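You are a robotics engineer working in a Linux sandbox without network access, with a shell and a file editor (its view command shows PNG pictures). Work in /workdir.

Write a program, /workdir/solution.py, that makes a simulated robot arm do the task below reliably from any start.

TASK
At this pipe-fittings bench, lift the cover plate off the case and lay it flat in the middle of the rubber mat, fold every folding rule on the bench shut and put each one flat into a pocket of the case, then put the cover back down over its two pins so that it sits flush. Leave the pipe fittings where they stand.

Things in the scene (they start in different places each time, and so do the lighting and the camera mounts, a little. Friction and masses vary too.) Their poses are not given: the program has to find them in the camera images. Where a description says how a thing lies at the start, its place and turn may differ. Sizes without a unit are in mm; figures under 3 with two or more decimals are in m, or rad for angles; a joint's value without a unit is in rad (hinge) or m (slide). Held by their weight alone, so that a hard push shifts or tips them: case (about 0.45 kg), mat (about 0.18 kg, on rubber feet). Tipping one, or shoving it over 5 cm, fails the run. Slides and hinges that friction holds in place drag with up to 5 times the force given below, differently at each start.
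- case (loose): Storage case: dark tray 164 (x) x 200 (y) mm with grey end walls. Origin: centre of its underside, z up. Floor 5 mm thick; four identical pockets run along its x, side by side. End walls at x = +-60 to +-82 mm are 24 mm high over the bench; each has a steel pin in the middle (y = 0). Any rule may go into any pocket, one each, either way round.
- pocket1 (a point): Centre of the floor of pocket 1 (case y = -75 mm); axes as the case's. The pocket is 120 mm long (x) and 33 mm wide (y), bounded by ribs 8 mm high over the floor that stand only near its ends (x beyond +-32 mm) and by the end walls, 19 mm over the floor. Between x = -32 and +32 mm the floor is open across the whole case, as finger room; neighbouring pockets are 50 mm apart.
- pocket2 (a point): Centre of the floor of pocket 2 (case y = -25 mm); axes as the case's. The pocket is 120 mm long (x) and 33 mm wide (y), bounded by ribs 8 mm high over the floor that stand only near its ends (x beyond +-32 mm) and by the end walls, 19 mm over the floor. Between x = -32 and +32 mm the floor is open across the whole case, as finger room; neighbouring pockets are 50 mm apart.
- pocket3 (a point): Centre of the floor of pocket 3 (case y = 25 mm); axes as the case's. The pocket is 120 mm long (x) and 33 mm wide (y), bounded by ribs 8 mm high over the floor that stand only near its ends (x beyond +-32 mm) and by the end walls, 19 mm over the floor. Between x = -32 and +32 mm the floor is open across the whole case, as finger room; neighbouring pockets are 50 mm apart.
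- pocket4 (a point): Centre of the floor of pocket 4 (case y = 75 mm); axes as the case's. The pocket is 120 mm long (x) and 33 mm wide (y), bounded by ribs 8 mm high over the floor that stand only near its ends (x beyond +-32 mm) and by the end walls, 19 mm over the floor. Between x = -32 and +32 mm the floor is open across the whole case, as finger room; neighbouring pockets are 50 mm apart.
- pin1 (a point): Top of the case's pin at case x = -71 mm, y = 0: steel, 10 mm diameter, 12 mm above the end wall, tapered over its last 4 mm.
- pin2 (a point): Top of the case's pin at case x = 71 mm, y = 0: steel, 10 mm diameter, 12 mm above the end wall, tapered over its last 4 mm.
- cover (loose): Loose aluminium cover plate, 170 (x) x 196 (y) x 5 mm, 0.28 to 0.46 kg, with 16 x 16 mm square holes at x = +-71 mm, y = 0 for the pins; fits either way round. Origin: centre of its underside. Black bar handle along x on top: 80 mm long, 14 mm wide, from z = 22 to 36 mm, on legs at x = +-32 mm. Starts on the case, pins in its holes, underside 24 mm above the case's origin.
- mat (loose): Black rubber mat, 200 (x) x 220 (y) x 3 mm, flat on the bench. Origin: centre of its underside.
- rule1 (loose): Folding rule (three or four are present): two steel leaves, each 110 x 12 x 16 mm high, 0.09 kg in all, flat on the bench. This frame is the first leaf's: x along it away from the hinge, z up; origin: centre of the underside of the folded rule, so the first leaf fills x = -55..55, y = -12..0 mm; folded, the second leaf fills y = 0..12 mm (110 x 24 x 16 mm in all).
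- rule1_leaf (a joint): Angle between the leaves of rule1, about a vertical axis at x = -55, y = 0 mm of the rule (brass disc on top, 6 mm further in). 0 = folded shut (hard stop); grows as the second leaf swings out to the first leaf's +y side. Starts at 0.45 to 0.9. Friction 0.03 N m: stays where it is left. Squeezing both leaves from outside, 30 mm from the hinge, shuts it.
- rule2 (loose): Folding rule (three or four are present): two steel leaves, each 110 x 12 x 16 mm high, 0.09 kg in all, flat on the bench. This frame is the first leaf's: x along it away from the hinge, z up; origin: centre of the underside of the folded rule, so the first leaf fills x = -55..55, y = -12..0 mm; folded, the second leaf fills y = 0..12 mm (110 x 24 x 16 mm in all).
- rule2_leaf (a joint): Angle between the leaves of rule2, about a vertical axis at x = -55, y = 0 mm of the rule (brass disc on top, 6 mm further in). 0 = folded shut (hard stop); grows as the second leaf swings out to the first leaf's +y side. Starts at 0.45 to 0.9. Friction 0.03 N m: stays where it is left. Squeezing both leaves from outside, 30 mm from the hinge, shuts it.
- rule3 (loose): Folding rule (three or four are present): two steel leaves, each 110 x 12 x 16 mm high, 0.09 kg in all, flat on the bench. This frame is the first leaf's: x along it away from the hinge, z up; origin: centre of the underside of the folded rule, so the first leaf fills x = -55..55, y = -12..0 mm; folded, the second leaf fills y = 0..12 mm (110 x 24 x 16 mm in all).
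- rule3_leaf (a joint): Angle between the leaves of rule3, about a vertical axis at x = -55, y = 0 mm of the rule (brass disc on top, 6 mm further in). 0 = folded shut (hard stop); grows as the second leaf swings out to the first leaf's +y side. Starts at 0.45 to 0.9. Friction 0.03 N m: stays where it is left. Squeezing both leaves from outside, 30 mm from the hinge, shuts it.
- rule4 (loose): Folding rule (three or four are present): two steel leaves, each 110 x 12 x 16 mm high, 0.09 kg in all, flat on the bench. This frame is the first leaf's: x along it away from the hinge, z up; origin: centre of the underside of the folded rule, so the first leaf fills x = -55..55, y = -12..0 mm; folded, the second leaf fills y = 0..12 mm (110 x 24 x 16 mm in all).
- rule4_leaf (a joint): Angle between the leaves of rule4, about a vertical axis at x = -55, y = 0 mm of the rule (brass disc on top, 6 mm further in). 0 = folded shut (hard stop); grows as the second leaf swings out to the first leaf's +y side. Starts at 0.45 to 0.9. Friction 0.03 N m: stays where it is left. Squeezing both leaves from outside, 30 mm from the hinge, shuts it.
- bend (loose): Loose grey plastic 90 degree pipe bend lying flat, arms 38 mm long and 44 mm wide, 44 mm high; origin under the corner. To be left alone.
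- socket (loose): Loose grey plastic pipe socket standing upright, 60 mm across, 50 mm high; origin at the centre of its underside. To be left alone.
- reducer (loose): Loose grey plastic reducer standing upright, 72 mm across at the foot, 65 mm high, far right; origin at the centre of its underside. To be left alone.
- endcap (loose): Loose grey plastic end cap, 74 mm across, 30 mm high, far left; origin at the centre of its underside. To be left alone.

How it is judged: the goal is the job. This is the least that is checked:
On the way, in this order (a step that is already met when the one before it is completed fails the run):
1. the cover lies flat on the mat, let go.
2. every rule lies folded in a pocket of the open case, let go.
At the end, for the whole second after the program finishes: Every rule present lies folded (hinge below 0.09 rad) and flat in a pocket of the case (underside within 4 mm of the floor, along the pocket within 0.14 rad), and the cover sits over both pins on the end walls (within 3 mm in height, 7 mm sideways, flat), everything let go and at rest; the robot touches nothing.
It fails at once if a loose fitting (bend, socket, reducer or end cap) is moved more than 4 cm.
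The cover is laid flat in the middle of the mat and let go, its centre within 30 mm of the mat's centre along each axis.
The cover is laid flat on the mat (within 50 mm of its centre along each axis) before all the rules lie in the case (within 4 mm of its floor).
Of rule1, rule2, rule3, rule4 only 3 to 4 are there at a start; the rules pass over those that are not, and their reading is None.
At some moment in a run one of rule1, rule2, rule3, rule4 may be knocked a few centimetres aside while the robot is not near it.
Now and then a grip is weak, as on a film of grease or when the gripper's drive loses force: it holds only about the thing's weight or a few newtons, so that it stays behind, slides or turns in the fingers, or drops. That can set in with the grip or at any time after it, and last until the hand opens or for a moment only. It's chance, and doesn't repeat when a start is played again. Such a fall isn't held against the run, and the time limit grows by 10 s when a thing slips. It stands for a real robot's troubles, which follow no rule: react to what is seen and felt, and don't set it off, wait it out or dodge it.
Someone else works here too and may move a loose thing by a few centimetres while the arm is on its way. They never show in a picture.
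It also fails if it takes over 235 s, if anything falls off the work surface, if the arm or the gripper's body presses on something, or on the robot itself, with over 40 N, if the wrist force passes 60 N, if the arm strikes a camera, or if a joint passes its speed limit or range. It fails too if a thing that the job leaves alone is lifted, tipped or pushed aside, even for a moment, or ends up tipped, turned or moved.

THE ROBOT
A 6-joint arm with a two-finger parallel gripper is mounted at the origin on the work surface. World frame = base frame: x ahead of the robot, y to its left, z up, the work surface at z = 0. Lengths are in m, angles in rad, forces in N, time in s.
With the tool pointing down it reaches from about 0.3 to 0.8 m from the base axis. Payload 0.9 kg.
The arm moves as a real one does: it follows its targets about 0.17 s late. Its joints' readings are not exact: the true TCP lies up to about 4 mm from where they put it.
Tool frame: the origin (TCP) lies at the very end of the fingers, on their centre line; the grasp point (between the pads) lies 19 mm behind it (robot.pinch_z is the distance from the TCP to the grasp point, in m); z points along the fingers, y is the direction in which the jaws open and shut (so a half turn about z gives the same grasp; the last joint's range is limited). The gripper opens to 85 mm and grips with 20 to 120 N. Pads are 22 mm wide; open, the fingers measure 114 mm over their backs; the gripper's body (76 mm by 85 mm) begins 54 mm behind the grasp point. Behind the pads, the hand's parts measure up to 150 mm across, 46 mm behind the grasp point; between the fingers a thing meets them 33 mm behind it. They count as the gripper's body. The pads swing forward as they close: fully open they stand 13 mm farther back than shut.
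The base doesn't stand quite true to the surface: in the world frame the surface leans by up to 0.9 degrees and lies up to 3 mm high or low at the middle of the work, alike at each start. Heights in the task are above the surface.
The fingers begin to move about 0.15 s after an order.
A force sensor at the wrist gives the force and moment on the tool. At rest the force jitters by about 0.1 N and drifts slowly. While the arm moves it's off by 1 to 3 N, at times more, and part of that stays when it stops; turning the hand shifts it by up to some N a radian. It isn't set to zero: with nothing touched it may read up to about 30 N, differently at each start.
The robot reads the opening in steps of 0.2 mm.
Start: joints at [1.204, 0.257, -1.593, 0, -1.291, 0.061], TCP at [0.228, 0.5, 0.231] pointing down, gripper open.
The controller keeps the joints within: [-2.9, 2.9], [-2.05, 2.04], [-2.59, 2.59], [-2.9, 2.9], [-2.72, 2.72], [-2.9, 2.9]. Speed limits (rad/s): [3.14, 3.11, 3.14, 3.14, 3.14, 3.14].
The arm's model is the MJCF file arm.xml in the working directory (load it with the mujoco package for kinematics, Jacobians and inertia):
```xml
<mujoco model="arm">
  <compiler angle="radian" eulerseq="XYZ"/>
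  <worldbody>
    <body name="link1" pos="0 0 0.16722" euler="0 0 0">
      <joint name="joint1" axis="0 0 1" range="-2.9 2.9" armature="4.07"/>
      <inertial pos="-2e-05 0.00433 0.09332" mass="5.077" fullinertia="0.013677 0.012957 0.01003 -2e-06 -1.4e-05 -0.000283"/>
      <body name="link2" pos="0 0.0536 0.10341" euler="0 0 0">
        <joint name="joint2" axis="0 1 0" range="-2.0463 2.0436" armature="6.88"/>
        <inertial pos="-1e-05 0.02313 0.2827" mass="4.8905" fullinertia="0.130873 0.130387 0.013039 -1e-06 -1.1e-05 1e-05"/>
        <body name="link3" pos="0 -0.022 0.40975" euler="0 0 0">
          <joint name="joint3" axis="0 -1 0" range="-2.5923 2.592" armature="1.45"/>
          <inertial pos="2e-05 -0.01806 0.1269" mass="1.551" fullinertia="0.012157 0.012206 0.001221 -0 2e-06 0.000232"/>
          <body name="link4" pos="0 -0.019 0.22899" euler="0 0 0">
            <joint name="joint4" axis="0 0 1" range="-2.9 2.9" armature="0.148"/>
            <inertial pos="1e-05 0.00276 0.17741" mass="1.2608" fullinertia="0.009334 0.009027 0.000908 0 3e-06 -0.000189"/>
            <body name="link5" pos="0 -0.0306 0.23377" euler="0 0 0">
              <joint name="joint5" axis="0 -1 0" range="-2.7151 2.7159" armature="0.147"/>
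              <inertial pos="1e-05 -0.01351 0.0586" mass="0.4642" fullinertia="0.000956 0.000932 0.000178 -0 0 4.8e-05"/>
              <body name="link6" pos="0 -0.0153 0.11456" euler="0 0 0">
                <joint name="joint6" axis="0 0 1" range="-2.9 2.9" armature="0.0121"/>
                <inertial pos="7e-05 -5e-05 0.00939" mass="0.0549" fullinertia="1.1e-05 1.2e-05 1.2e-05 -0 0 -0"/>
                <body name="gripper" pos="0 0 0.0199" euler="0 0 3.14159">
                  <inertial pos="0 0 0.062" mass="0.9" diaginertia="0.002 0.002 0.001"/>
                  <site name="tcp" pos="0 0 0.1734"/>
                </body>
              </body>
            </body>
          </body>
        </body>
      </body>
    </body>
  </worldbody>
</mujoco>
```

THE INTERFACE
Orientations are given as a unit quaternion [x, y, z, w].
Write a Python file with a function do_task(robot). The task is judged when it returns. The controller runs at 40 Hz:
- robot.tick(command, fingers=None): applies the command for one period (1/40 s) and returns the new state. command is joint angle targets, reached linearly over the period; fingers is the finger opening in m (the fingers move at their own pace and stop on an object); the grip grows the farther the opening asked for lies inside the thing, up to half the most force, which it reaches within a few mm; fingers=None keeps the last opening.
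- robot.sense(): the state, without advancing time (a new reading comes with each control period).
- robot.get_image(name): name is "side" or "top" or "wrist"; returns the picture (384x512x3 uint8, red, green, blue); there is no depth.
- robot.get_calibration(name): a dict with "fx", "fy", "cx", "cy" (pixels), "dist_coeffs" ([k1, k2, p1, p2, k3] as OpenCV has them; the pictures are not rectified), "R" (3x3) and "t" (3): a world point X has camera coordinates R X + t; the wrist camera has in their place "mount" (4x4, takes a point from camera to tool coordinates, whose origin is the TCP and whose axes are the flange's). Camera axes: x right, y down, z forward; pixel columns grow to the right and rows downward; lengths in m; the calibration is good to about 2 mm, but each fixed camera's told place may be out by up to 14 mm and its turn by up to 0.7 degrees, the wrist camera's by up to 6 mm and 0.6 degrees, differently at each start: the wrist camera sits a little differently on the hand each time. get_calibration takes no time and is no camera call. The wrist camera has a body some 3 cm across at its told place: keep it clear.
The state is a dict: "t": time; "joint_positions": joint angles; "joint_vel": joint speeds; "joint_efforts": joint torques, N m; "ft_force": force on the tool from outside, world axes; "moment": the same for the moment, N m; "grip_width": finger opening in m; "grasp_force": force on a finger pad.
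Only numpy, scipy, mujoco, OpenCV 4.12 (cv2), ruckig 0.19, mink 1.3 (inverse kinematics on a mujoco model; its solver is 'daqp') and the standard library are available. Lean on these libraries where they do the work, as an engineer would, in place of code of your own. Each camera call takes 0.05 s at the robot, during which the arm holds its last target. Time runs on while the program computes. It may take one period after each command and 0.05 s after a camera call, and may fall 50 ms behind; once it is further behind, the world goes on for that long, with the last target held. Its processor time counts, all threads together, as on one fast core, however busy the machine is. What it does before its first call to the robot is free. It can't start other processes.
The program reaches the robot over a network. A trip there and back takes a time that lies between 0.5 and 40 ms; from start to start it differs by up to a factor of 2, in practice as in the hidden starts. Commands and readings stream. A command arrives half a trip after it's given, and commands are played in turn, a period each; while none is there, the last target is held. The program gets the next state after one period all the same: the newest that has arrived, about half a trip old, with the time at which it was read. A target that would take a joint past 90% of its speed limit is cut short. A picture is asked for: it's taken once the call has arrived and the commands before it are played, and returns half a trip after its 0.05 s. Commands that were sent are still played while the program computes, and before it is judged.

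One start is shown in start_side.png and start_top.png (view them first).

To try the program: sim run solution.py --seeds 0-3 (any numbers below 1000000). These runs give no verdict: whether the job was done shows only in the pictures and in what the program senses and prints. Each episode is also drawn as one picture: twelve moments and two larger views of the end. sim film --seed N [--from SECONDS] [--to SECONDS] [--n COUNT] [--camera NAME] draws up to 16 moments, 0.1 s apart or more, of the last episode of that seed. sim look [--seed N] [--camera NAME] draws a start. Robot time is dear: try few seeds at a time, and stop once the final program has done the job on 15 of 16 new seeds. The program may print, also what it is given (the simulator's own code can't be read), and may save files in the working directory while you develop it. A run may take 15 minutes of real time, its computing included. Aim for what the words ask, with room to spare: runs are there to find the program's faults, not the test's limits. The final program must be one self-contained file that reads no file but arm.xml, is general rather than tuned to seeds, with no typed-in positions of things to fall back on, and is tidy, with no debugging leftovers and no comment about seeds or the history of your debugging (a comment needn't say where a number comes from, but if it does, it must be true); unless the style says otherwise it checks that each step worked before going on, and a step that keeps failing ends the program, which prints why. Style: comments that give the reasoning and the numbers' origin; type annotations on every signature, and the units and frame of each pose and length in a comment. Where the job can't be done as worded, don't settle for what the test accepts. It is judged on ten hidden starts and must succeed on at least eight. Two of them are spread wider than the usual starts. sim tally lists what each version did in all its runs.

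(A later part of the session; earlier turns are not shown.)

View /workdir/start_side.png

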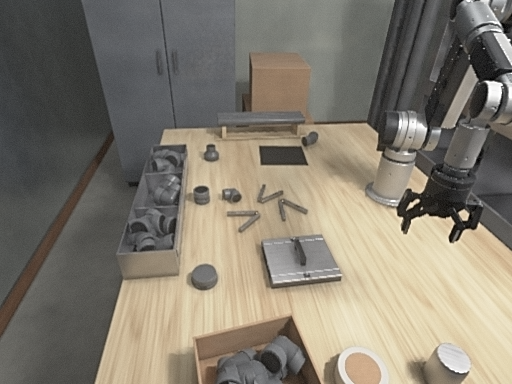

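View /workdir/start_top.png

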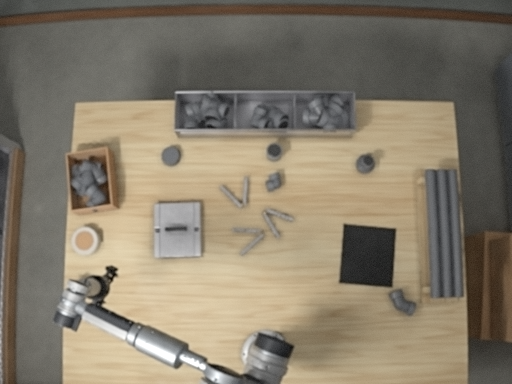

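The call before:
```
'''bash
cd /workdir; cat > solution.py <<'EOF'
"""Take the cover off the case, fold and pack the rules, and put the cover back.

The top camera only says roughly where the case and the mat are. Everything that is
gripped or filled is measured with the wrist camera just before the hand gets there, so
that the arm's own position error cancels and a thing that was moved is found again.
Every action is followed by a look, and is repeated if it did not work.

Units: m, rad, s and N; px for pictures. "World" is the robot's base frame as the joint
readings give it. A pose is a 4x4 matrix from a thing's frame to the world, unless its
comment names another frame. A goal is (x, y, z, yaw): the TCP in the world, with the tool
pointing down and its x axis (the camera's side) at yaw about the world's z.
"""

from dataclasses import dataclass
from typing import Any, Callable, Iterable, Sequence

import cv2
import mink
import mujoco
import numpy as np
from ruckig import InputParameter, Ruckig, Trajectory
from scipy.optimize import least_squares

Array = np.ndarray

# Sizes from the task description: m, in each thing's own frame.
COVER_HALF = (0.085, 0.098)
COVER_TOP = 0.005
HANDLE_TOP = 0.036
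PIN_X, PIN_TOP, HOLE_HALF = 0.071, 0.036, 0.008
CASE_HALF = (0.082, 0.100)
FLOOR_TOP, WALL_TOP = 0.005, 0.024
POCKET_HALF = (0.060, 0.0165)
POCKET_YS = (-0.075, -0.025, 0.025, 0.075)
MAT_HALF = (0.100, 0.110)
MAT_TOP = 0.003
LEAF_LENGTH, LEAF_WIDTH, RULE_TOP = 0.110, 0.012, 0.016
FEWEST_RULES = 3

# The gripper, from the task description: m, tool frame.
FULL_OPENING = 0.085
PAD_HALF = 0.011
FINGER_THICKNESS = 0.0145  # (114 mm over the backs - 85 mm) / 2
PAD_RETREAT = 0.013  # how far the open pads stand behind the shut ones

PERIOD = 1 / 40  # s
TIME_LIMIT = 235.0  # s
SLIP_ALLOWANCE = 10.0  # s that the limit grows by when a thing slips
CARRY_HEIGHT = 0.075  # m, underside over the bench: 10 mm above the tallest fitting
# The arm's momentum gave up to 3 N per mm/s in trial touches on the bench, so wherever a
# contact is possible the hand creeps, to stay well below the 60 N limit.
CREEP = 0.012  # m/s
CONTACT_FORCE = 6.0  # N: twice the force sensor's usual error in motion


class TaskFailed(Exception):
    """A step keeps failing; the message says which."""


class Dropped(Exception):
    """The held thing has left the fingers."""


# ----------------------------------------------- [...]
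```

        periods = 1 + int(abs(end - start).max() / (2.5 * PERIOD))  # 80% of the speed limit
        self.goal = np.array(goal, float)
        for self.joints in np.linspace(start, end, periods + 1)[1:]:
            self.tick()

    def check_grip(self) -> None:
        """Raise Dropped if the fingers have run empty since they gripped."""
        if self.lost_at is not None:
            raise Dropped

    def move(self, *goals: Sequence[float], speed: float = 0.5) -> None:
        """Run through goals at up to speed (m/s), rounding the corners by a few mm."""
        origin = previous = self.goal
        legs, begin, end = [], 0.0, 0.0
        for goal in map(np.array, goals):
            delta, previous = goal - previous, goal
            # A leg is measured in seconds at full speed (1.7 rad/s for the yaw), which it
            # reaches in about half a second.
            span = max(np.linalg.norm(delta[:3]) / speed, abs(delta[3]) / 1.7, 1e-4)
            request, profile = InputParameter(1), Trajectory(1)
            request.target_position = [span]
            request.max_velocity, request.max_acceleration, request.max_jerk = [1.0], [3.0], [18.0]
            Ruckig(1).calculate(request, profile)
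            legs.append((begin, profile, delta / span))
            end = max(end, begin + profile.duration)
            begin += max(profile.duration - 0.25, profile.duration / 2)
        clock, pace = 0.0, 1.0
        while clock < end and pace > 0:
            clock += pace * PERIOD
            self.step(origin + sum(
                rate * profile.at_time(np.clip(clock - begin, 0, profile.duration))[0][0]
                for begin, profile, rate in legs))
            if self.lost_at is not None:
                pace -= PERIOD / 0.3  # brake along the path in 0.3 s
        self.check_grip()

    def above(self, z: float) -> Array:
        """The present goal at another height (m, world)."""
        return np.r_[self.goal[:2], z, self.goal[3]]

    def travel(self, goal: Array, height: float, speed: float = 0.5) -> None:
        """Go to a goal, moving sideways only at or above a height (m, world)."""
        rise = [self.above(height)] if self.goal[2] < height else []
        over = [np.r_[goal[:2], height, goal[3]]] if goal[2] < height else []
        self.move(*rise, *over, goal, speed=speed)

    def settle(self) -> None:
        """Wait until the lagging arm is near its goal and creeps at under 5 mm/s."""
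        target, past = tool_pose(self.goal), []
        for _ in range(round(1.5 / PERIOD)):
            self.tick()
            # A point out by the camera shows an error of yaw as well.
            past.append(apply(self.tool(), (0.1, 0, 0)))
            if (len(past) > 3 and np.linalg.norm(past[-1] - past[-4]) < 0.005 * 3 * PERIOD
                    and np.linalg.norm(past[-1] - apply(target, (0.1, 0, 0))) < 0.0015):
                break
        self.check_grip()

    def lower(self, z: float, speed: float = CREEP) -> bool:
        """Go straight down to z (m, world) at speed (m/s); stop and say so on a contact."""
        self.settle()
        unloaded = np.array(self.state["ft_force"])
        lag = round(0.25 / PERIOD)  # periods to keep feeling after the last command
        while lag:
            lag -= self.goal[2] <= z
            self.step(self.above(max(z, self.goal[2] - speed * PERIOD)))
            self.check_grip()
            push = self.state["ft_force"] - unloaded
            if push[2] > CONTACT_FORCE or np.linalg.norm(push) > 2.5 * CONTACT_FORCE:
                self.step(self.above(self.tool()[2, 3]))
                return True
        return False

    def fingers(self, opening: float) -> float:
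        """Order an opening (m), wait for the fingers to stop, and return their width (m)."""
        self.opening = opening
        self.wait(0.25)  # they only begin to move after 0.15 s
        for _ in range(round(1.5 / PERIOD)):
            before = self.state["grip_width"]
            self.wait(3 * PERIOD)
            if abs(self.state["grip_width"] - before) < 0.0005:
                break
        return self.state["grip_width"]

    def grip(self, width: float) -> bool:
        """Close on a thing of a width (m); say whether it is held firmly."""
        closed = self.fingers(0.0)
        # A full grip reads 60 N, and flexes the fingers so that they read up to 3 mm short.
        if not (-0.0055 < closed - width < 0.003 and self.state["grasp_force"] > 30):
            return False
        self.held_width = closed
        return True

    def release(self, opening: float) -> None:
        """Let go, to an opening (m)."""
        self.held_width = self.lost_at = None
        self.fingers(opening)

    def aim(self, point: Sequence[float], yaw: float) -> Array:
        """Goal at a point (m, world) with the tool along yaw (rad), whichever way round is handier."""
        twists = yaw + np.pi * np.arange(-3, 4) - np.arctan2(point[1], point[0])
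        # The twist is the last joint's angle, to within 0.12 rad; its limit is 2.9 rad.
        twists = twists[abs(twists) < 2.65]
        yaws = twists + np.arctan2(point[1], point[0])
        return np.r_[point, yaws[np.argmin(abs(yaws - self.goal[3]) + 0.3 * abs(twists))]]

    def look(self) -> View:
        """A wrist picture taken at rest, with the fingers left out."""
        self.settle()
        image = self.robot.get_image("wrist")
        self.state = self.robot.sense()
        tool = self.tool()
        view = View(image, self.lens, tool @ self.mount)
        # Pads and links as they show in wrist pictures, generously (m, tool frame).
        inner = self.state["grip_width"] / 2
        tip = -pad_retreat(2 * inner)
        for side in (1, -1):
            knuckle = corners((0.020, 0.014), tip - 0.038, 0, side * (inner + 0.008))
            for other in (corners((0.012, 0.008), tip + 0.002, 0, side * (inner + 0.006)),
                          corners((0.024, 0.038), -0.070, 0, side * 0.043)):
                view.hide(apply(tool, np.vstack([knuckle, other])))
        return view


# ------------------------------------------------------------------------------- the job


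def outward_goal(pose: Array, ahead: float, z: float) -> Array:
    """Goal at height z (m, world) along a slab's x axis, ahead (m) of its centre.

    The camera points away from the middle of the bench: the last joint is then well within
    its range at both ends of the bench, and backing off leads away from the stores there.
    """
    bearing = np.arctan2(pose[1, 3], pose[0, 3])
    outward = bearing + np.sign(bearing) * 0.8
    yaw = outward + half_turn_wrap(yaw_of(pose) - outward)
    return np.r_[pose[:2, 3] + ahead * np.array([np.cos(yaw), np.sin(yaw)]), z, yaw]


def goal_for(target: Array, held: Array, yaw: float) -> Array:
    """Goal near yaw (rad) that puts a thing (held: its pose in the tool frame) on a target pose."""
    hanging = tool_pose(np.zeros(4)) @ held
    yaw += half_turn_wrap(yaw_of(target) - yaw_of(hanging) - yaw)
    return np.r_[target[:3, 3] - apply(flat_pose(0, 0, 0, yaw), hanging[:3, 3]), yaw]


def sag(held: Array, half: Sequence[float]) -> float:
    """How far (m) the lowest corner of a held thing (pose in the tool frame) hangs below its centre."""
    return float(abs(held[2, :2]) @ half)


class Job:
    """The steps of the task and what is known about the bench."""

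    def __init__(self, robot: Any) -> None:
        self.arm = Arm(robot)
        self.cover, self.mat = self.overview()  # poses
        self.case = self.cover @ flat_pose(0, 0, -WALL_TOP)  # pose
        self.filled: set[float] = set()  # y (m, case frame) of the pockets with a rule in them
        self.clear_spot = self.case  # pose on the bench that a rule was last taken from

    def run(self) -> None:
        self.calibrate()
        self.move_cover(MAT)
        self.pack_rules()
        self.cover = self.locate(COVER, self.cover)
        self.move_cover(CASE)
        self.arm.wait(0.3)

    def bench_height(self) -> float:
        """Height (m, world) of the bench between the case and the mat."""
        return (self.case[2, 3] + self.mat[2, 3]) / 2

    # --- finding the large things

    def overview(self) -> tuple[Array, Array]:
        """Poses of the cover and the mat by the top camera, good to about 3 cm."""
        lens = self.arm.robot.get_calibration("top")
        to_camera = np.eye(4)
        to_camera[:3, :3], to_camera[:3, 3] = lens["R"], lens["t"]
        view = View(self.arm.robot.get_image("top"), lens, np.linalg.inv(to_camera))
        yaws = np.radians(np.arange(0, 180, 5))
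        # The part of the bench within the arm's reach.
        high, low = (Plan([view], (0.5, 0.0), (0.32, 0.64), z, 0.004)
                     for z in (WALL_TOP + COVER_TOP, MAT_TOP))
        mat = low.match_slab(MAT, low.grey * np.clip((0.6 - low.light) / 0.2, 0, 1), yaws)
        others = ~high.inside(apply(mat, corners(MAT_HALF, 0.0)))
        return high.match_slab(COVER, high.grey * others, yaws), mat

    def locate(self, slab: Slab, guess: Array) -> Array:
        """Look down on a slab with the empty hand and return its pose."""
        self.arm.opening = FULL_OPENING
        height = 0.15  # m over the slab: it then fills half the picture
        for _ in range(5):
            self.arm.travel(outward_goal(guess, 0.015, guess[2, 3] + height), 0.12)
            view = self.arm.look()
            pose = find_slab(view, slab, guess)
            if pose is None:
                height = min(height + 0.05, 0.28)
            elif gap(pose, guess) > 0.04:  # partly out of the picture
                guess = pose
            else:
                return pose
        raise TaskFailed(f"cannot find the {slab.name}")

    # --- calibration

    def calibrate(self) -> None:
        """Correct the wrist camera's mount: as told, it is out by more than the pins' play."""
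        for _ in range(3):
            if self.calibrate_by_turning() and self.calibrate_by_touch():
                self.case = levelled(self.cover) @ flat_pose(0, 0, -WALL_TOP)
                return
            self.cover = self.locate(COVER, self.cover)
        raise TaskFailed("cannot calibrate the wrist camera on the cover")

    def calibrate_by_turning(self) -> bool:
        """Find the mount with which the cover stays put as the hand turns above it."""
        arm, views = self.arm, []
        for turn, height in ((2.6, 0.19), (1.3, 0.18), (0.0, 0.14)):  # rad, m over the cover
            goal = outward_goal(self.cover, 0.0, self.cover[2, 3] + height)
            goal[3] -= turn * np.sign(goal[3] - np.arctan2(goal[1], goal[0]))
            arm.travel(goal, 0.12)
            views.append(arm.look())
            pose = find_slab(views[-1], COVER, self.cover)
            if pose is None:
                return False
            self.cover = pose

        def shifted(params: Array) -> Array:
            """The mount, moved along the tool's x and y (m) and turned about itself (rad)."""
            return flat_pose(*params[6:8], 0) @ arm.mount @ transform(np.r_[0, 0, 0, params[8:]])

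        def model(params: Array, view: View) -> Array:
            # Moving the camera looks the same as moving the cover the opposite way.
            error = view.camera @ np.linalg.inv(shifted(params)) @ arm.mount
            pose = error @ np.linalg.inv(view.camera) @ self.cover @ transform(params)
            return apply(pose, COVER.edges)

        spread = np.r_[LYING_FLAT, 0.005, 0.005, 0.008, 0.008, 0.008]
        params = fit_edges(views, model, spread, (24.0, 16.0, *REACHES), 60)
        if params is None or abs(params[6:8]).max() > 0.009:  # 6 mm at most, unless it was moved
            return False
        arm.mount, self.cover = shifted(params), self.cover @ transform(params)
        return True

    def calibrate_by_touch(self) -> bool:
        """Turning cannot show the camera's height over the fingertips: tap the handle for that."""
        arm = self.arm
        seen = apply(self.cover, (0, 0, HANDLE_TOP))
        arm.opening = 0.0
        arm.move(np.r_[seen + (0, 0, 0.012), arm.goal[3]], speed=0.3)
        touched = arm.lower(seen[2] - 0.010, 0.008)
        error = arm.goal[2] - seen[2]
        arm.move(arm.above(arm.goal[2] + 0.008))
        if touched:
            arm.mount[2, 3] -= error
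            self.cover[2, 3] += error
        return touched

    # --- the cover

    def move_cover(self, onto: Slab) -> None:
        """Put the cover, which has just been located, on the mat or the case."""
        for _ in range(6):
            try:
                held = self.pick_cover()
                if held is not None:
                    self.put_cover(held, onto)
            except Dropped:
                print("The cover slipped out of the fingers.")
                self.cover = flat_pose(*self.arm.lost_at[:2, 3], self.bench_height() + 0.01,
                                       yaw_of(self.arm.lost_at))
                self.arm.release(FULL_OPENING)
            self.cover = self.locate(COVER, self.cover)
            if self.cover_is_on(onto):
                return
        raise TaskFailed(f"cannot get the cover onto the {onto.name}")

    def cover_is_on(self, onto: Slab) -> bool:
        """Whether the cover, as just located, lies properly on the mat or the case."""
        base = self.mat if onto is MAT else self.case
        if gap(self.cover, base) > 0.06:
            return False
        if onto is MAT:  # its rim shows round the cover, so a late nudge is noticed too
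            found = find_slab(self.arm.look(), MAT, base)
            base = self.mat = base if found is None else found
        offset = np.linalg.inv(levelled(base)) @ self.cover
        # Resting on even one pin it would be 6 mm high in the middle and lean by 0.08 rad.
        aside, askew = (0.012, 0.15) if onto is MAT else (0.006, 0.06)  # m, rad
        return (abs(offset[:2, 3]).max() < aside and abs(offset[2, 3] - onto.top) < 0.004
                and abs(half_turn_wrap(yaw_of(offset))) < askew and tilt_of(offset) < 0.05)

    def pick_cover(self) -> Array | None:
        """Grip the handle; return the cover's pose in the tool frame, or None if that failed."""
        arm = self.arm
        arm.opening = 0.045
        hover = outward_goal(self.cover, 0.0, 0.0)
        hover[:3] = apply(self.cover, (0, 0, HANDLE_TOP)) + (0, 0, 0.010)
        arm.travel(hover, hover[2], 0.35)
        pose = fit_slab(arm.look(), COVER, self.cover, LYING_FLAT)
        if pose is None or gap(pose, self.cover) > 0.008:
            return None
        # The bar's middle is 29 mm up; 17 mm further down, the fingertips clear the plate by 7.
        grasp = apply(pose, (0, 0, 0.029)) - (0, 0, 0.017)
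        arm.move(np.r_[grasp[:2], hover[2], hover[3] + half_turn_wrap(yaw_of(pose) - hover[3])])
        if arm.lower(grasp[2], 0.04) or not arm.grip(0.014):
            arm.release(0.045)
            return None
        return self.centred(pose)

    def centred(self, pose: Array) -> Array:
        """Pose in the tool frame of a thing just gripped: the pads centre and square it."""
        seen = np.linalg.inv(self.arm.tool()) @ pose
        x_axis = seen[:3, 0] * (1, 0, 1) / np.hypot(seen[0, 0], seen[2, 0])
        y_axis = np.array([0.0, -np.sign(x_axis[0]), 0.0])
        held = np.eye(4)
        held[:3] = np.c_[x_axis, y_axis, np.cross(x_axis, y_axis), seen[:3, 3] * (1, 0, 1)]
        return held

    def put_cover(self, held: Array, onto: Slab) -> None:
        """Carry the cover (held: its pose in the tool frame) over and let it go on its target."""
        arm = self.arm
        height = self.bench_height() + CARRY_HEIGHT + held[2, 3] + sag(held, COVER_HALF)
        arm.move(arm.above(arm.goal[2] + 0.014), speed=0.04)  # gently off the 12 mm pins
        goal = outward_goal(self.mat if onto is MAT else self.case, -0.025, height)
        # Swing round close to the base, where a fall would land on the bare bench.
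        route = [arm.above(height)]
        for share in (0.25, 0.75):
            x, y, _, yaw = arm.goal + share * (goal - arm.goal)
            if abs(goal[1] - arm.goal[1]) > 0.3:
                route.append((min(x, 0.32), y, height, yaw))
        arm.move(*route, goal, speed=0.4)

        for tries_left in (2, 1, 0):
            base, held = self.sight_past_cover(onto, held, height)
            seat = goal_for(base @ flat_pose(0, 0, onto.top), held, arm.goal[3])
            obstacle = PIN_TOP - WALL_TOP if onto is CASE else 0.0  # m over the seat
            start = seat + (0, 0, obstacle + sag(held, COVER_HALF) + 0.005, 0)
            arm.travel(start, min(height, start[2] + 0.015), 0.2)
            arm.lower(seat[2] - 0.004)
            if arm.goal[2] < seat[2] + sag(held, COVER_HALF) + 0.003 or not tries_left:
                break
            print("The cover touched down too early.")
        self.cover = arm.tool() @ held
        arm.release(0.045)

    def sight_past_cover(self, slab: Slab, held: Array, height: float) -> tuple[Array, Array]:
        """Pose of the mat or the case, and of the held cover in the tool frame.

        The cover leaves only a strip at the top of the picture free. The hand, at a height
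        (m, world), shifts until the slab's far end lies in that strip.
        """
        arm = self.arm
        guess = self.mat if slab is MAT else self.case
        for _ in range(7):
            arm.travel(outward_goal(guess, -0.025, height), height, 0.3)
            view = arm.look()
            tool = arm.tool()
            cover = fit_slab(view, COVER, tool @ held, LYING_ANYHOW)
            if cover is None:  # it has slid or turned further than the fit reaches
                cover = find_slab(view, COVER, tool @ held)
            if cover is not None:
                held = np.linalg.inv(tool) @ cover
            view.hide(apply(tool @ held, box(np.add(COVER_HALF, 0.001), COVER_TOP)))
            # Enough samples for the mat's far edge, or for both edges of the case's end wall.
            pose = find_slab(view, slab, guess, 45 if slab is MAT else 85)
            if pose is None:  # the end is further on if the strip shows the slab, else nearer
                plan = Plan([view], guess[:2, 3], (0.2, 0.2), guess[2, 3] + slab.top, 0.003)
                middle = plan.seen & (abs(apply(np.linalg.inv(tool), plan.points)[..., 1]) < 0.05)
                further = middle.any() and plan.grey[middle].mean() > 0.7
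                guess = flat_pose(*tool[:2, 0] * (0.015 if further else -0.015), 0) @ guess
            elif gap(pose, guess) > 0.012:
                guess = pose
            else:
                if slab is MAT:
                    self.mat = pose
                else:
                    self.case = pose
                return pose, held
        raise TaskFailed(f"cannot see the {slab.name} past the cover")

    # --- the rules

    def pack_rules(self) -> None:
        """Pack rules until the case is full or the bench shows no more of them."""
        expected = FEWEST_RULES
        for _ in range(4):
            rules = self.survey()
            if not rules and len(self.filled) >= expected:
                return
            # Nearest the case first, so that none is carried over another.
            for rule in sorted(rules, key=lambda rule: gap(rule.pose, self.case)):
                if len(self.filled) < len(POCKET_YS) and self.pack(rule):
                    expected = max(expected, len(self.filled))
            if len(self.filled) == len(POCKET_YS):
                return
        raise TaskFailed(f"only {len(self.filled)} rules could be packed")

    def survey(self) -> list[Rule]:
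        """Rules on the bench, from three overlapping pictures of all that the arm can reach."""
        arm, views = self.arm, []
        arm.opening = FULL_OPENING
        for y in np.sign(arm.goal[1]) * np.array([0.24, 0.0, -0.24]):
            arm.travel(np.array([0.66 - 0.15 * abs(y), y, 0.32, 0.0]), 0.12, 0.6)
            views.append(arm.look())
        plan = Plan(views, (0.53, 0.0), (0.28, 0.5), self.bench_height() + RULE_TOP, 0.0035)
        evidence = plan.grey.copy()
        for slab, pose in ((MAT, self.mat), (CASE, self.case)):
            evidence[plan.inside(apply(pose, corners(slab.half, 0.0)), 0.01)] = 0
        return plan.match_rules(evidence)

    def pack(self, guess: Rule) -> bool:
        """Look at a rule and do the next thing it needs, until it lies in a pocket."""
        for _ in range(9):
            sighting = self.sight_rule(guess)
            if sighting is None:
                return False
            guess, obstacles = sighting
            pocket = self.pocket_of(guess)
            if pocket is not None:
                self.filled.add(pocket)
                return True
            try:
                guess = self.handle_rule(guess, obstacles)
            except Dropped:
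                print("A rule slipped out of the fingers.")
                lost_at = self.arm.lost_at
                guess = Rule(flat_pose(*lost_at[:2, 3], self.bench_height(), yaw_of(lost_at)), 0.0)
                self.arm.release(0.036)
            if guess is None:
                return False
        raise TaskFailed("a rule keeps failing to go into a pocket")

    def on_case(self, pose: Array, margin: float) -> bool:
        """Whether a pose's origin lies over the case or within margin (m) of it."""
        local = apply(np.linalg.inv(self.case), pose[:3, 3])
        return bool((abs(local[:2]) < np.add(CASE_HALF, margin)).all())

    def pocket_of(self, rule: Rule) -> float | None:
        """y (m, case frame) of the pocket that a rule lies in, folded and flat, or None."""
        tops = apply(np.linalg.inv(self.case), np.vstack(rule.leaves()))
        # Between the ribs and walls there is only the floor to lie on; a rib is 8 mm higher.
        if abs(tops[:, 2].mean() - FLOOR_TOP - RULE_TOP) > 0.005 or rule.angle > 0.06:
            return None
        for y in POCKET_YS:
            if (abs(tops[:, :2] - (0, y)) < np.add(POCKET_HALF, 0.002)).all():
                return y
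        return None

    def sight_rule(self, guess: Rule) -> tuple[Rule, Array] | None:
        """The unpacked rule nearest a guess, and points (n, 3; m, world) on the things round it."""
        arm = self.arm
        height = 0.11  # m over the rule
        for _ in range(4):
            goal = arm.aim(guess.pose[:3, 3] + (0, 0, height), yaw_of(guess.pose))
            arm.travel(goal, self.bench_height() + 0.09)
            view = arm.look()
            near_case = self.on_case(guess.pose, 0.06)
            if near_case:
                found = find_slab(view, CASE, self.case)
                self.case = self.case if found is None else found
            plan = Plan([view], guess.pose[:2, 3], (0.17, 0.17), guess.pose[2, 3] + RULE_TOP, 0.002)
            rules = sorted(plan.match_rules(self.rule_evidence(plan)),
                           key=lambda rule: gap(rule.pose, guess.pose))
            rule = fit_rule(view, rules[0], LYING_ANYHOW * (1, 1, 1, 0.2, 1, 1)) if rules else None
            if rule is None:
                guess, height = (rules[0] if rules else guess), height + 0.04
                arm.opening = FULL_OPENING
            elif gap(rule.pose, guess.pose) > 0.035:  # centre it, to see all round it
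                guess = rule
            else:
                taken = plan.grey > 0.5
                for leaf in rule.leaves():
                    taken &= ~plan.inside(leaf, 0.004)
                taken = cv2.morphologyEx(taken.astype(np.uint8), cv2.MORPH_OPEN, np.ones((3, 3)))
                return rule, plan.points[taken > 0]
        return None

    def rule_evidence(self, plan: Plan) -> Array:
        """How much each cell of a plan looks like an unpacked rule (0...1)."""
        evidence = plan.grey.copy()
        evidence[plan.inside(apply(self.mat, corners(MAT_HALF, 0.0)), 0.003)] = 0
        case = plan.inside(apply(self.case, corners(CASE_HALF, 0.0)), 0.003)
        floor = plan.inside(apply(self.case, corners((POCKET_HALF[0], CASE_HALF[1]), 0.0)))
        if (floor & plan.seen).any():
            # All is neutral here, but steel is brighter than the floor and the walls.
            for part, share in ((case & ~floor & plan.seen, 1.25), (floor & plan.seen, 1.7)):
                if part.any():
                    limit = share * np.percentile(plan.light[part], 40)
                    evidence[part] *= np.clip(0.5 + 3 * (plan.light[part] / limit - 1), 0, 1)
        for y in self.filled:
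            evidence[plan.inside(apply(self.case, corners(POCKET_HALF, 0.0, 0.0, y)))] = 0
        return evidence

    def choose_grasp(self, rule: Rule, obstacles: Array) -> tuple[float, float, float]:
        """Distance from the hinge, opening, and the room that leaves round the fingers (all m)."""
        # A nearly shut rule is lifted close to its middle, where the pocket has finger room.
        distances = (0.055, 0.047, 0.063) if rule.angle < 0.2 else (0.030, 0.022, 0.014, 0.038)
        local = apply(np.linalg.inv(levelled(rule.pose)), obstacles)[:, :2] + (LEAF_LENGTH / 2, 0)
        options = []
        for play in (0.014, 0.008):  # m of opening beyond the rule's width
            for distance in distances:
                opening = rule.width_at(distance + PAD_HALF) + play
                outside = abs(local - (distance, 0)) - (PAD_HALF, opening / 2 + FINGER_THICKNESS)
                room = np.linalg.norm(np.maximum(outside, 0), axis=1).min(initial=0.012)
                if opening <= FULL_OPENING or distance == min(distances):
                    options.append((distance, min(opening, FULL_OPENING), room))
        return max(options, key=lambda option: option[2])

    def handle_rule(self, rule: Rule, obstacles: Array) -> Rule | None:
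        """Fold a rule, or carry it to a pocket if it is folded; return where it should be now."""
        arm = self.arm
        on_case = self.on_case(rule.pose, 0.01)
        distance, opening, room = self.choose_grasp(rule, obstacles[:0] if on_case else obstacles)
        if room < 0.003:
            print("There is no room for the fingers beside a rule.")
            return None

        def grasp_goal(rule: Rule) -> Array:
            """Shut fingertips 4 mm over the underside: they then hold 12 of its 16 mm."""
            point = apply(rule.pose, (distance - LEAF_LENGTH / 2, 0, 0.004))
            return arm.aim(point, yaw_of(rule.pose))

        arm.opening = opening
        hover = grasp_goal(rule)
        top = max(leaf[:, 2].max() for leaf in rule.leaves())
        top = max(top, self.case[2, 3] + PIN_TOP) if on_case else top
        hover[2] = top + 0.007 - pad_retreat(opening)
        arm.travel(hover, hover[2] + 0.055, 0.35)
        close_up = fit_rule(arm.look(), rule, LYING_FLAT * (1, 1, 0.4, 1, 1, 1))
        if close_up is None or gap(close_up.pose, rule.pose) > 0.005:
            return rule
        rule, goal = close_up, grasp_goal(close_up)
        arm.move(np.r_[goal[:2], hover[2], goal[3]])
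        if arm.lower(goal[2], 0.015):
            if arm.goal[2] > goal[2] + 0.007:  # on top of something, not beside the rule
                return rule
            arm.move(arm.above(arm.goal[2] + 0.002))
        if rule.angle >= 0.2:
            # Only just past shut, lest the pads, swinging forward, press it on the bench.
            arm.fingers(2 * LEAF_WIDTH - 0.0015)
            arm.release(0.038)
            return Rule(rule.pose, 0.0)
        if not arm.grip(2 * LEAF_WIDTH):
            arm.release(opening)
            return rule
        if not on_case:
            self.clear_spot = levelled(rule.pose)
        return self.put_rule(self.centred(rule.pose))

    def put_rule(self, held: Array) -> Rule:
        """Lay a rule (held: its pose in the tool frame) in a free pocket; return where it is."""
        arm = self.arm
        half = (LEAF_LENGTH / 2, LEAF_WIDTH)
        y = next(y for y in POCKET_YS if y not in self.filled)
        in_pocket = flat_pose(0, y, FLOOR_TOP)
        height = self.bench_height() + CARRY_HEIGHT + held[2, 3] + sag(held, half)
        for _ in range(4):
            pocket = self.case @ in_pocket
            arm.travel(arm.aim(np.r_[pocket[:2, 3], height], yaw_of(pocket)), height, 0.4)
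            view = arm.look()
            tool = arm.tool()
            # The pads keep it centred and square; it can only slide or pitch between them.
            rule = fit_rule(view, Rule(tool @ held, 0.0), LYING_ANYHOW * (1, 0.1, 0.3, 0.1, 1, 0.1))
            if rule is None:
                break
            held = np.linalg.inv(tool) @ rule.pose
            if sag(held, half) > 0.004 or abs(held[0, 3]) > 0.016:  # the pads would meet the ribs
                break
            view.hide(apply(rule.pose, box(np.add(half, 0.002), RULE_TOP)))
            case = find_slab(view, CASE, self.case, 50)
            if case is None:
                height += 0.03
                continue
            moved, self.case = gap(case, self.case), case
            if moved > 0.012:
                continue
            seat = goal_for(self.case @ in_pocket, held, arm.goal[3])
            start = seat + (0, 0, WALL_TOP - FLOOR_TOP + sag(held, half) + 0.003, 0)
            arm.travel(start, start[2] + 0.02, 0.25)
            arm.lower(seat[2] - 0.002)
            if arm.goal[2] < seat[2] + sag(held, half) + 0.003:
                return self.let_go_of_rule(held)
            print("A rule touched down above the pocket's floor.")
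        print("A rule goes back on the bench for a new grip.")
        # It may hang by half its length, so the hand creeps down from there.
        spot = arm.aim(self.clear_spot[:3, 3] + (0, 0, 0.06), yaw_of(self.clear_spot))
        arm.travel(spot, height + 0.02, 0.3)
        arm.lower(self.clear_spot[2, 3] + 0.002, 0.015)
        return self.let_go_of_rule(held)

    def let_go_of_rule(self, held: Array) -> Rule:
        """Release a rule (held: its pose in the tool frame) and return where it should lie."""
        arm = self.arm
        rule = Rule(levelled(arm.tool() @ held), 0.0)
        arm.release(0.032)  # 4 mm a side leaves the fingers 7 mm from the next pocket's rule
        arm.move(arm.above(arm.goal[2] + 0.016), speed=0.06)
        arm.opening = 0.05
        return rule


def do_task(robot: Any) -> None:
    """Do the whole job; if a step keeps failing, stop and print why."""
    try:
        job = Job(robot)
        job.run()
        print(f"Done: {len(job.filled)} rules are packed and the cover is back on.")
    except TaskFailed as failure:
        print(f"Stopped: {failure}.")
EOF
cat > t1.py <<'EOF'
import pickle,time,numpy as np,cv2
from solution import *
import solution as so
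np.set_printoptions(precision=4,suppress=True,linewidth=160)
o=pickle.load(open('d/p2.pkl','rb')); S=o['shots']
class R:
    def __init__(s): s.i=0
    def sense(s): return S[s.i][3]
    def get_calibration(s,n): return o['cal'][n]
    def get_image(s,n): return S[1][2] if n=='top' else S[s.i][2]
r=R(); t=time.time(); job=Job(r); print('ov',time.time()-t); arm=job.arm; arm.settle=lambda:None
def ps(p): return None if p is None else (np.round(p[:3,3]*1e3,1),round(np.degrees(yaw_of(p)),1),np.round(p[2,:2],3))
print(ps(job.cover),ps(job.mat))
arm.mount=flat_pose(.0015,-.0036,.0016)@arm.mount@transform([0,0,0,*np.radians([.28,.57,.09])])
ims=[]
def V(i): r.i=i; return arm.look()
def draw(v,i,pts):
    im=S[i][2][...,::-1].copy(); im[v.usable==0]//=2; im[v.usable==0,0]+=60
    for P in pts:
        for p in v.project(P): cv2.circle(im,(int(p[0]*16),int(p[1]*16)),12,(0,0,255),-1,cv2.LINE_AA,4)
    ims.append(im)
def T(f,*a):
    t=time.time(); x=f(*a); print('   %s %.0f ms'%(f.__name__,(time.time()-t)*1e3),end=' '); return x
for i,sl,g in [(4,COVER,job.cover),(7,COVER,job.cover),(8,COVER,job.cover),(17,COVER,job.mat),(17,MAT,job.mat),(19,CASE,job.case),(29,CASE,job.case)]:
    v=V(i); p=T(find_slab,v,sl,g); print(i,sl.name,ps(p)); draw(v,i,[] if p is None else [apply(p,sl.edges[:,0])])
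    if sl is CASE and p is not None: job.case=p
    if sl is MAT: job.mat=p
for i,sl,g in [(13,CASE,job.case),(14,MAT,job.mat)]:
    v=V(i); held=np.diag([1.,-1,-1,1]); held[2,3]=.013; c=T(fit_slab,v,COVER,arm.tool()@held,LYING_ANYHOW); print(ps(np.linalg.inv(arm.tool())@c))
    v.hide(apply(c, box(np.add(COVER_HALF, 0.001), COVER_TOP))); p=T(find_slab,v,sl,g,45 if sl is MAT else 85); print(i,ps(p)); draw(v,i,[] if p is None else [apply(p,sl.edges[:,0])])
for i in (22,23,24,25,26):
    v=V(i); plan=T(Plan,[v],(.56,-.2),(.17,.17),.016,.002); rs=T(plan.match_rules,job.rule_evidence(plan)); print([(ps(x.pose),x.angle) for x in rs])
    x=T(fit_rule,v,rs[0],LYING_ANYHOW*(1,1,1,.2,1,1)) if rs else None; print(i,x and (ps(x.pose),x.angle)); draw(v,i,[outline(l)[:,0] for l in x.leaves()] if x else [])
v=V(29); held=np.diag([1.,-1,-1,1]); held[2,3]=.005
x=fit_rule(v,Rule(arm.tool()@held,0.),LYING_ANYHOW * (1, 0.1, 0.3, 0.1, 1, 0.1)); print(ps(np.linalg.inv(arm.tool())@x.pose)); draw(v,29,[outline(l)[:,0] for l in x.leaves()])
while len(ims)%3: ims.append(ims[0]*0)
cv2.imwrite('m.png',np.vstack([np.hstack(ims[j:j+3]) for j in range(0,len(ims),3)]))
EOF
python t1.py
```

View /workdir/m.png

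```text
ov 0.16708874702453613
(array([ 484., -384.,   24.]), np.float64(80.0), array([0., 0.])) (array([444., 384.,   0.]), np.float64(100.0), array([0., 0.]))
   find_slab 102 ms 4 cover (array([ 482.2, -384.4,   27.2]), np.float64(79.5), array([-0.014, -0.008]))
   find_slab 100 ms 7 cover (array([ 482.4, -384.3,   27.2]), np.float64(79.4), array([-0.009, -0.009]))
   find_slab 100 ms 8 cover (array([ 482.2, -384.1,   27.9]), np.float64(79.4), array([-0.011, -0.009]))
   find_slab 99 ms 17 cover (array([432.6, 382.6,   2.2]), np.float64(95.8), array([-0.006, -0.013]))
   find_slab 48 ms 17 mat (array([436.2, 381.4,  -2.6]), np.float64(95.8), array([-0.004, -0.007]))
   find_slab 46 ms 19 case (array([ 478.3, -383.7,    2.5]), np.float64(79.3), array([-0.007, -0.007]))
   find_slab 47 ms 29 case (array([ 478.8, -382.4,   -0.2]), np.float64(79.4), array([0.026, 0.001]))
   fit_slab 21 ms (array([ 2. , -0.1, 12.7]), np.float64(-0.2), array([0.008, 0.003]))
   find_slab 32 ms 13 None
   fit_slab 19 ms (array([ 1.9,  0. , 12.7]), np.float64(-0.3), array([-0.002,  0.003]))
   find_slab 47 ms 14 (array([475.2, 385.8,  -3. ]), np.float64(95.9), array([-0.,  0.]))
   Plan 2 ms    match_rules 86 ms [((array([ 562.2, -199.6,    0. ]), np.float64(24.0), array([0., 0.])), np.float64(0.8377580409572782))]
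   fit_rule 27 ms 22 ((array([ 559.2, -200.4,   -6.8]), np.float64(23.9), array([-0.131, -0.003])), np.float64(0.8642199876205355))
   Plan 2 ms    match_rules 29 ms [((array([ 562.2, -199.6,    0. ]), np.float64(24.0), array([0., 0.])), np.float64(0.8377580409572782))]
   fit_rule 30 ms 23 ((array([ 560.2, -199.1,   -5. ]), np.float64(24.0), array([-0.145,  0.005])), np.float64(0.8777709450140121))
   Plan 1 ms    match_rules 24 ms [((array([ 560.2, -199.6,    0. ]), np.float64(24.0), array([0., 0.])), np.float64(0.8377580409572782))]
   fit_rule 24 ms 24 ((array([ 560.4, -198.6,   -5. ]), np.float64(24.2), array([-0.139,  0.027])), np.float64(0.9105812305243752))
   Plan 2 ms    match_rules 15 ms [((array([ 565., -197.,    0.]), np.float64(-153.0), array([0., 0.])), np.float64(0.0))]
   fit_rule 19 ms 25 ((array([ 561.5, -197. ,   -4.1]), np.float64(-155.4), array([0.095, 0.002])), np.float64(-0.006586210693496099))
   Plan 2 ms    match_rules 27 ms [((array([ 554.2, -201.6,    0. ]), np.float64(24.0), array([0., 0.])), np.float64(0.0))]
   fit_rule 17 ms 26 ((array([ 552.1, -202.4,   -5.5]), np.float64(23.9), array([-0.076, -0.004])), np.float64(-0.0006769524688008514))
(array([-6.9, -1.1, 19.1]), np.float64(0.0), array([0.12 , 0.005]))
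```

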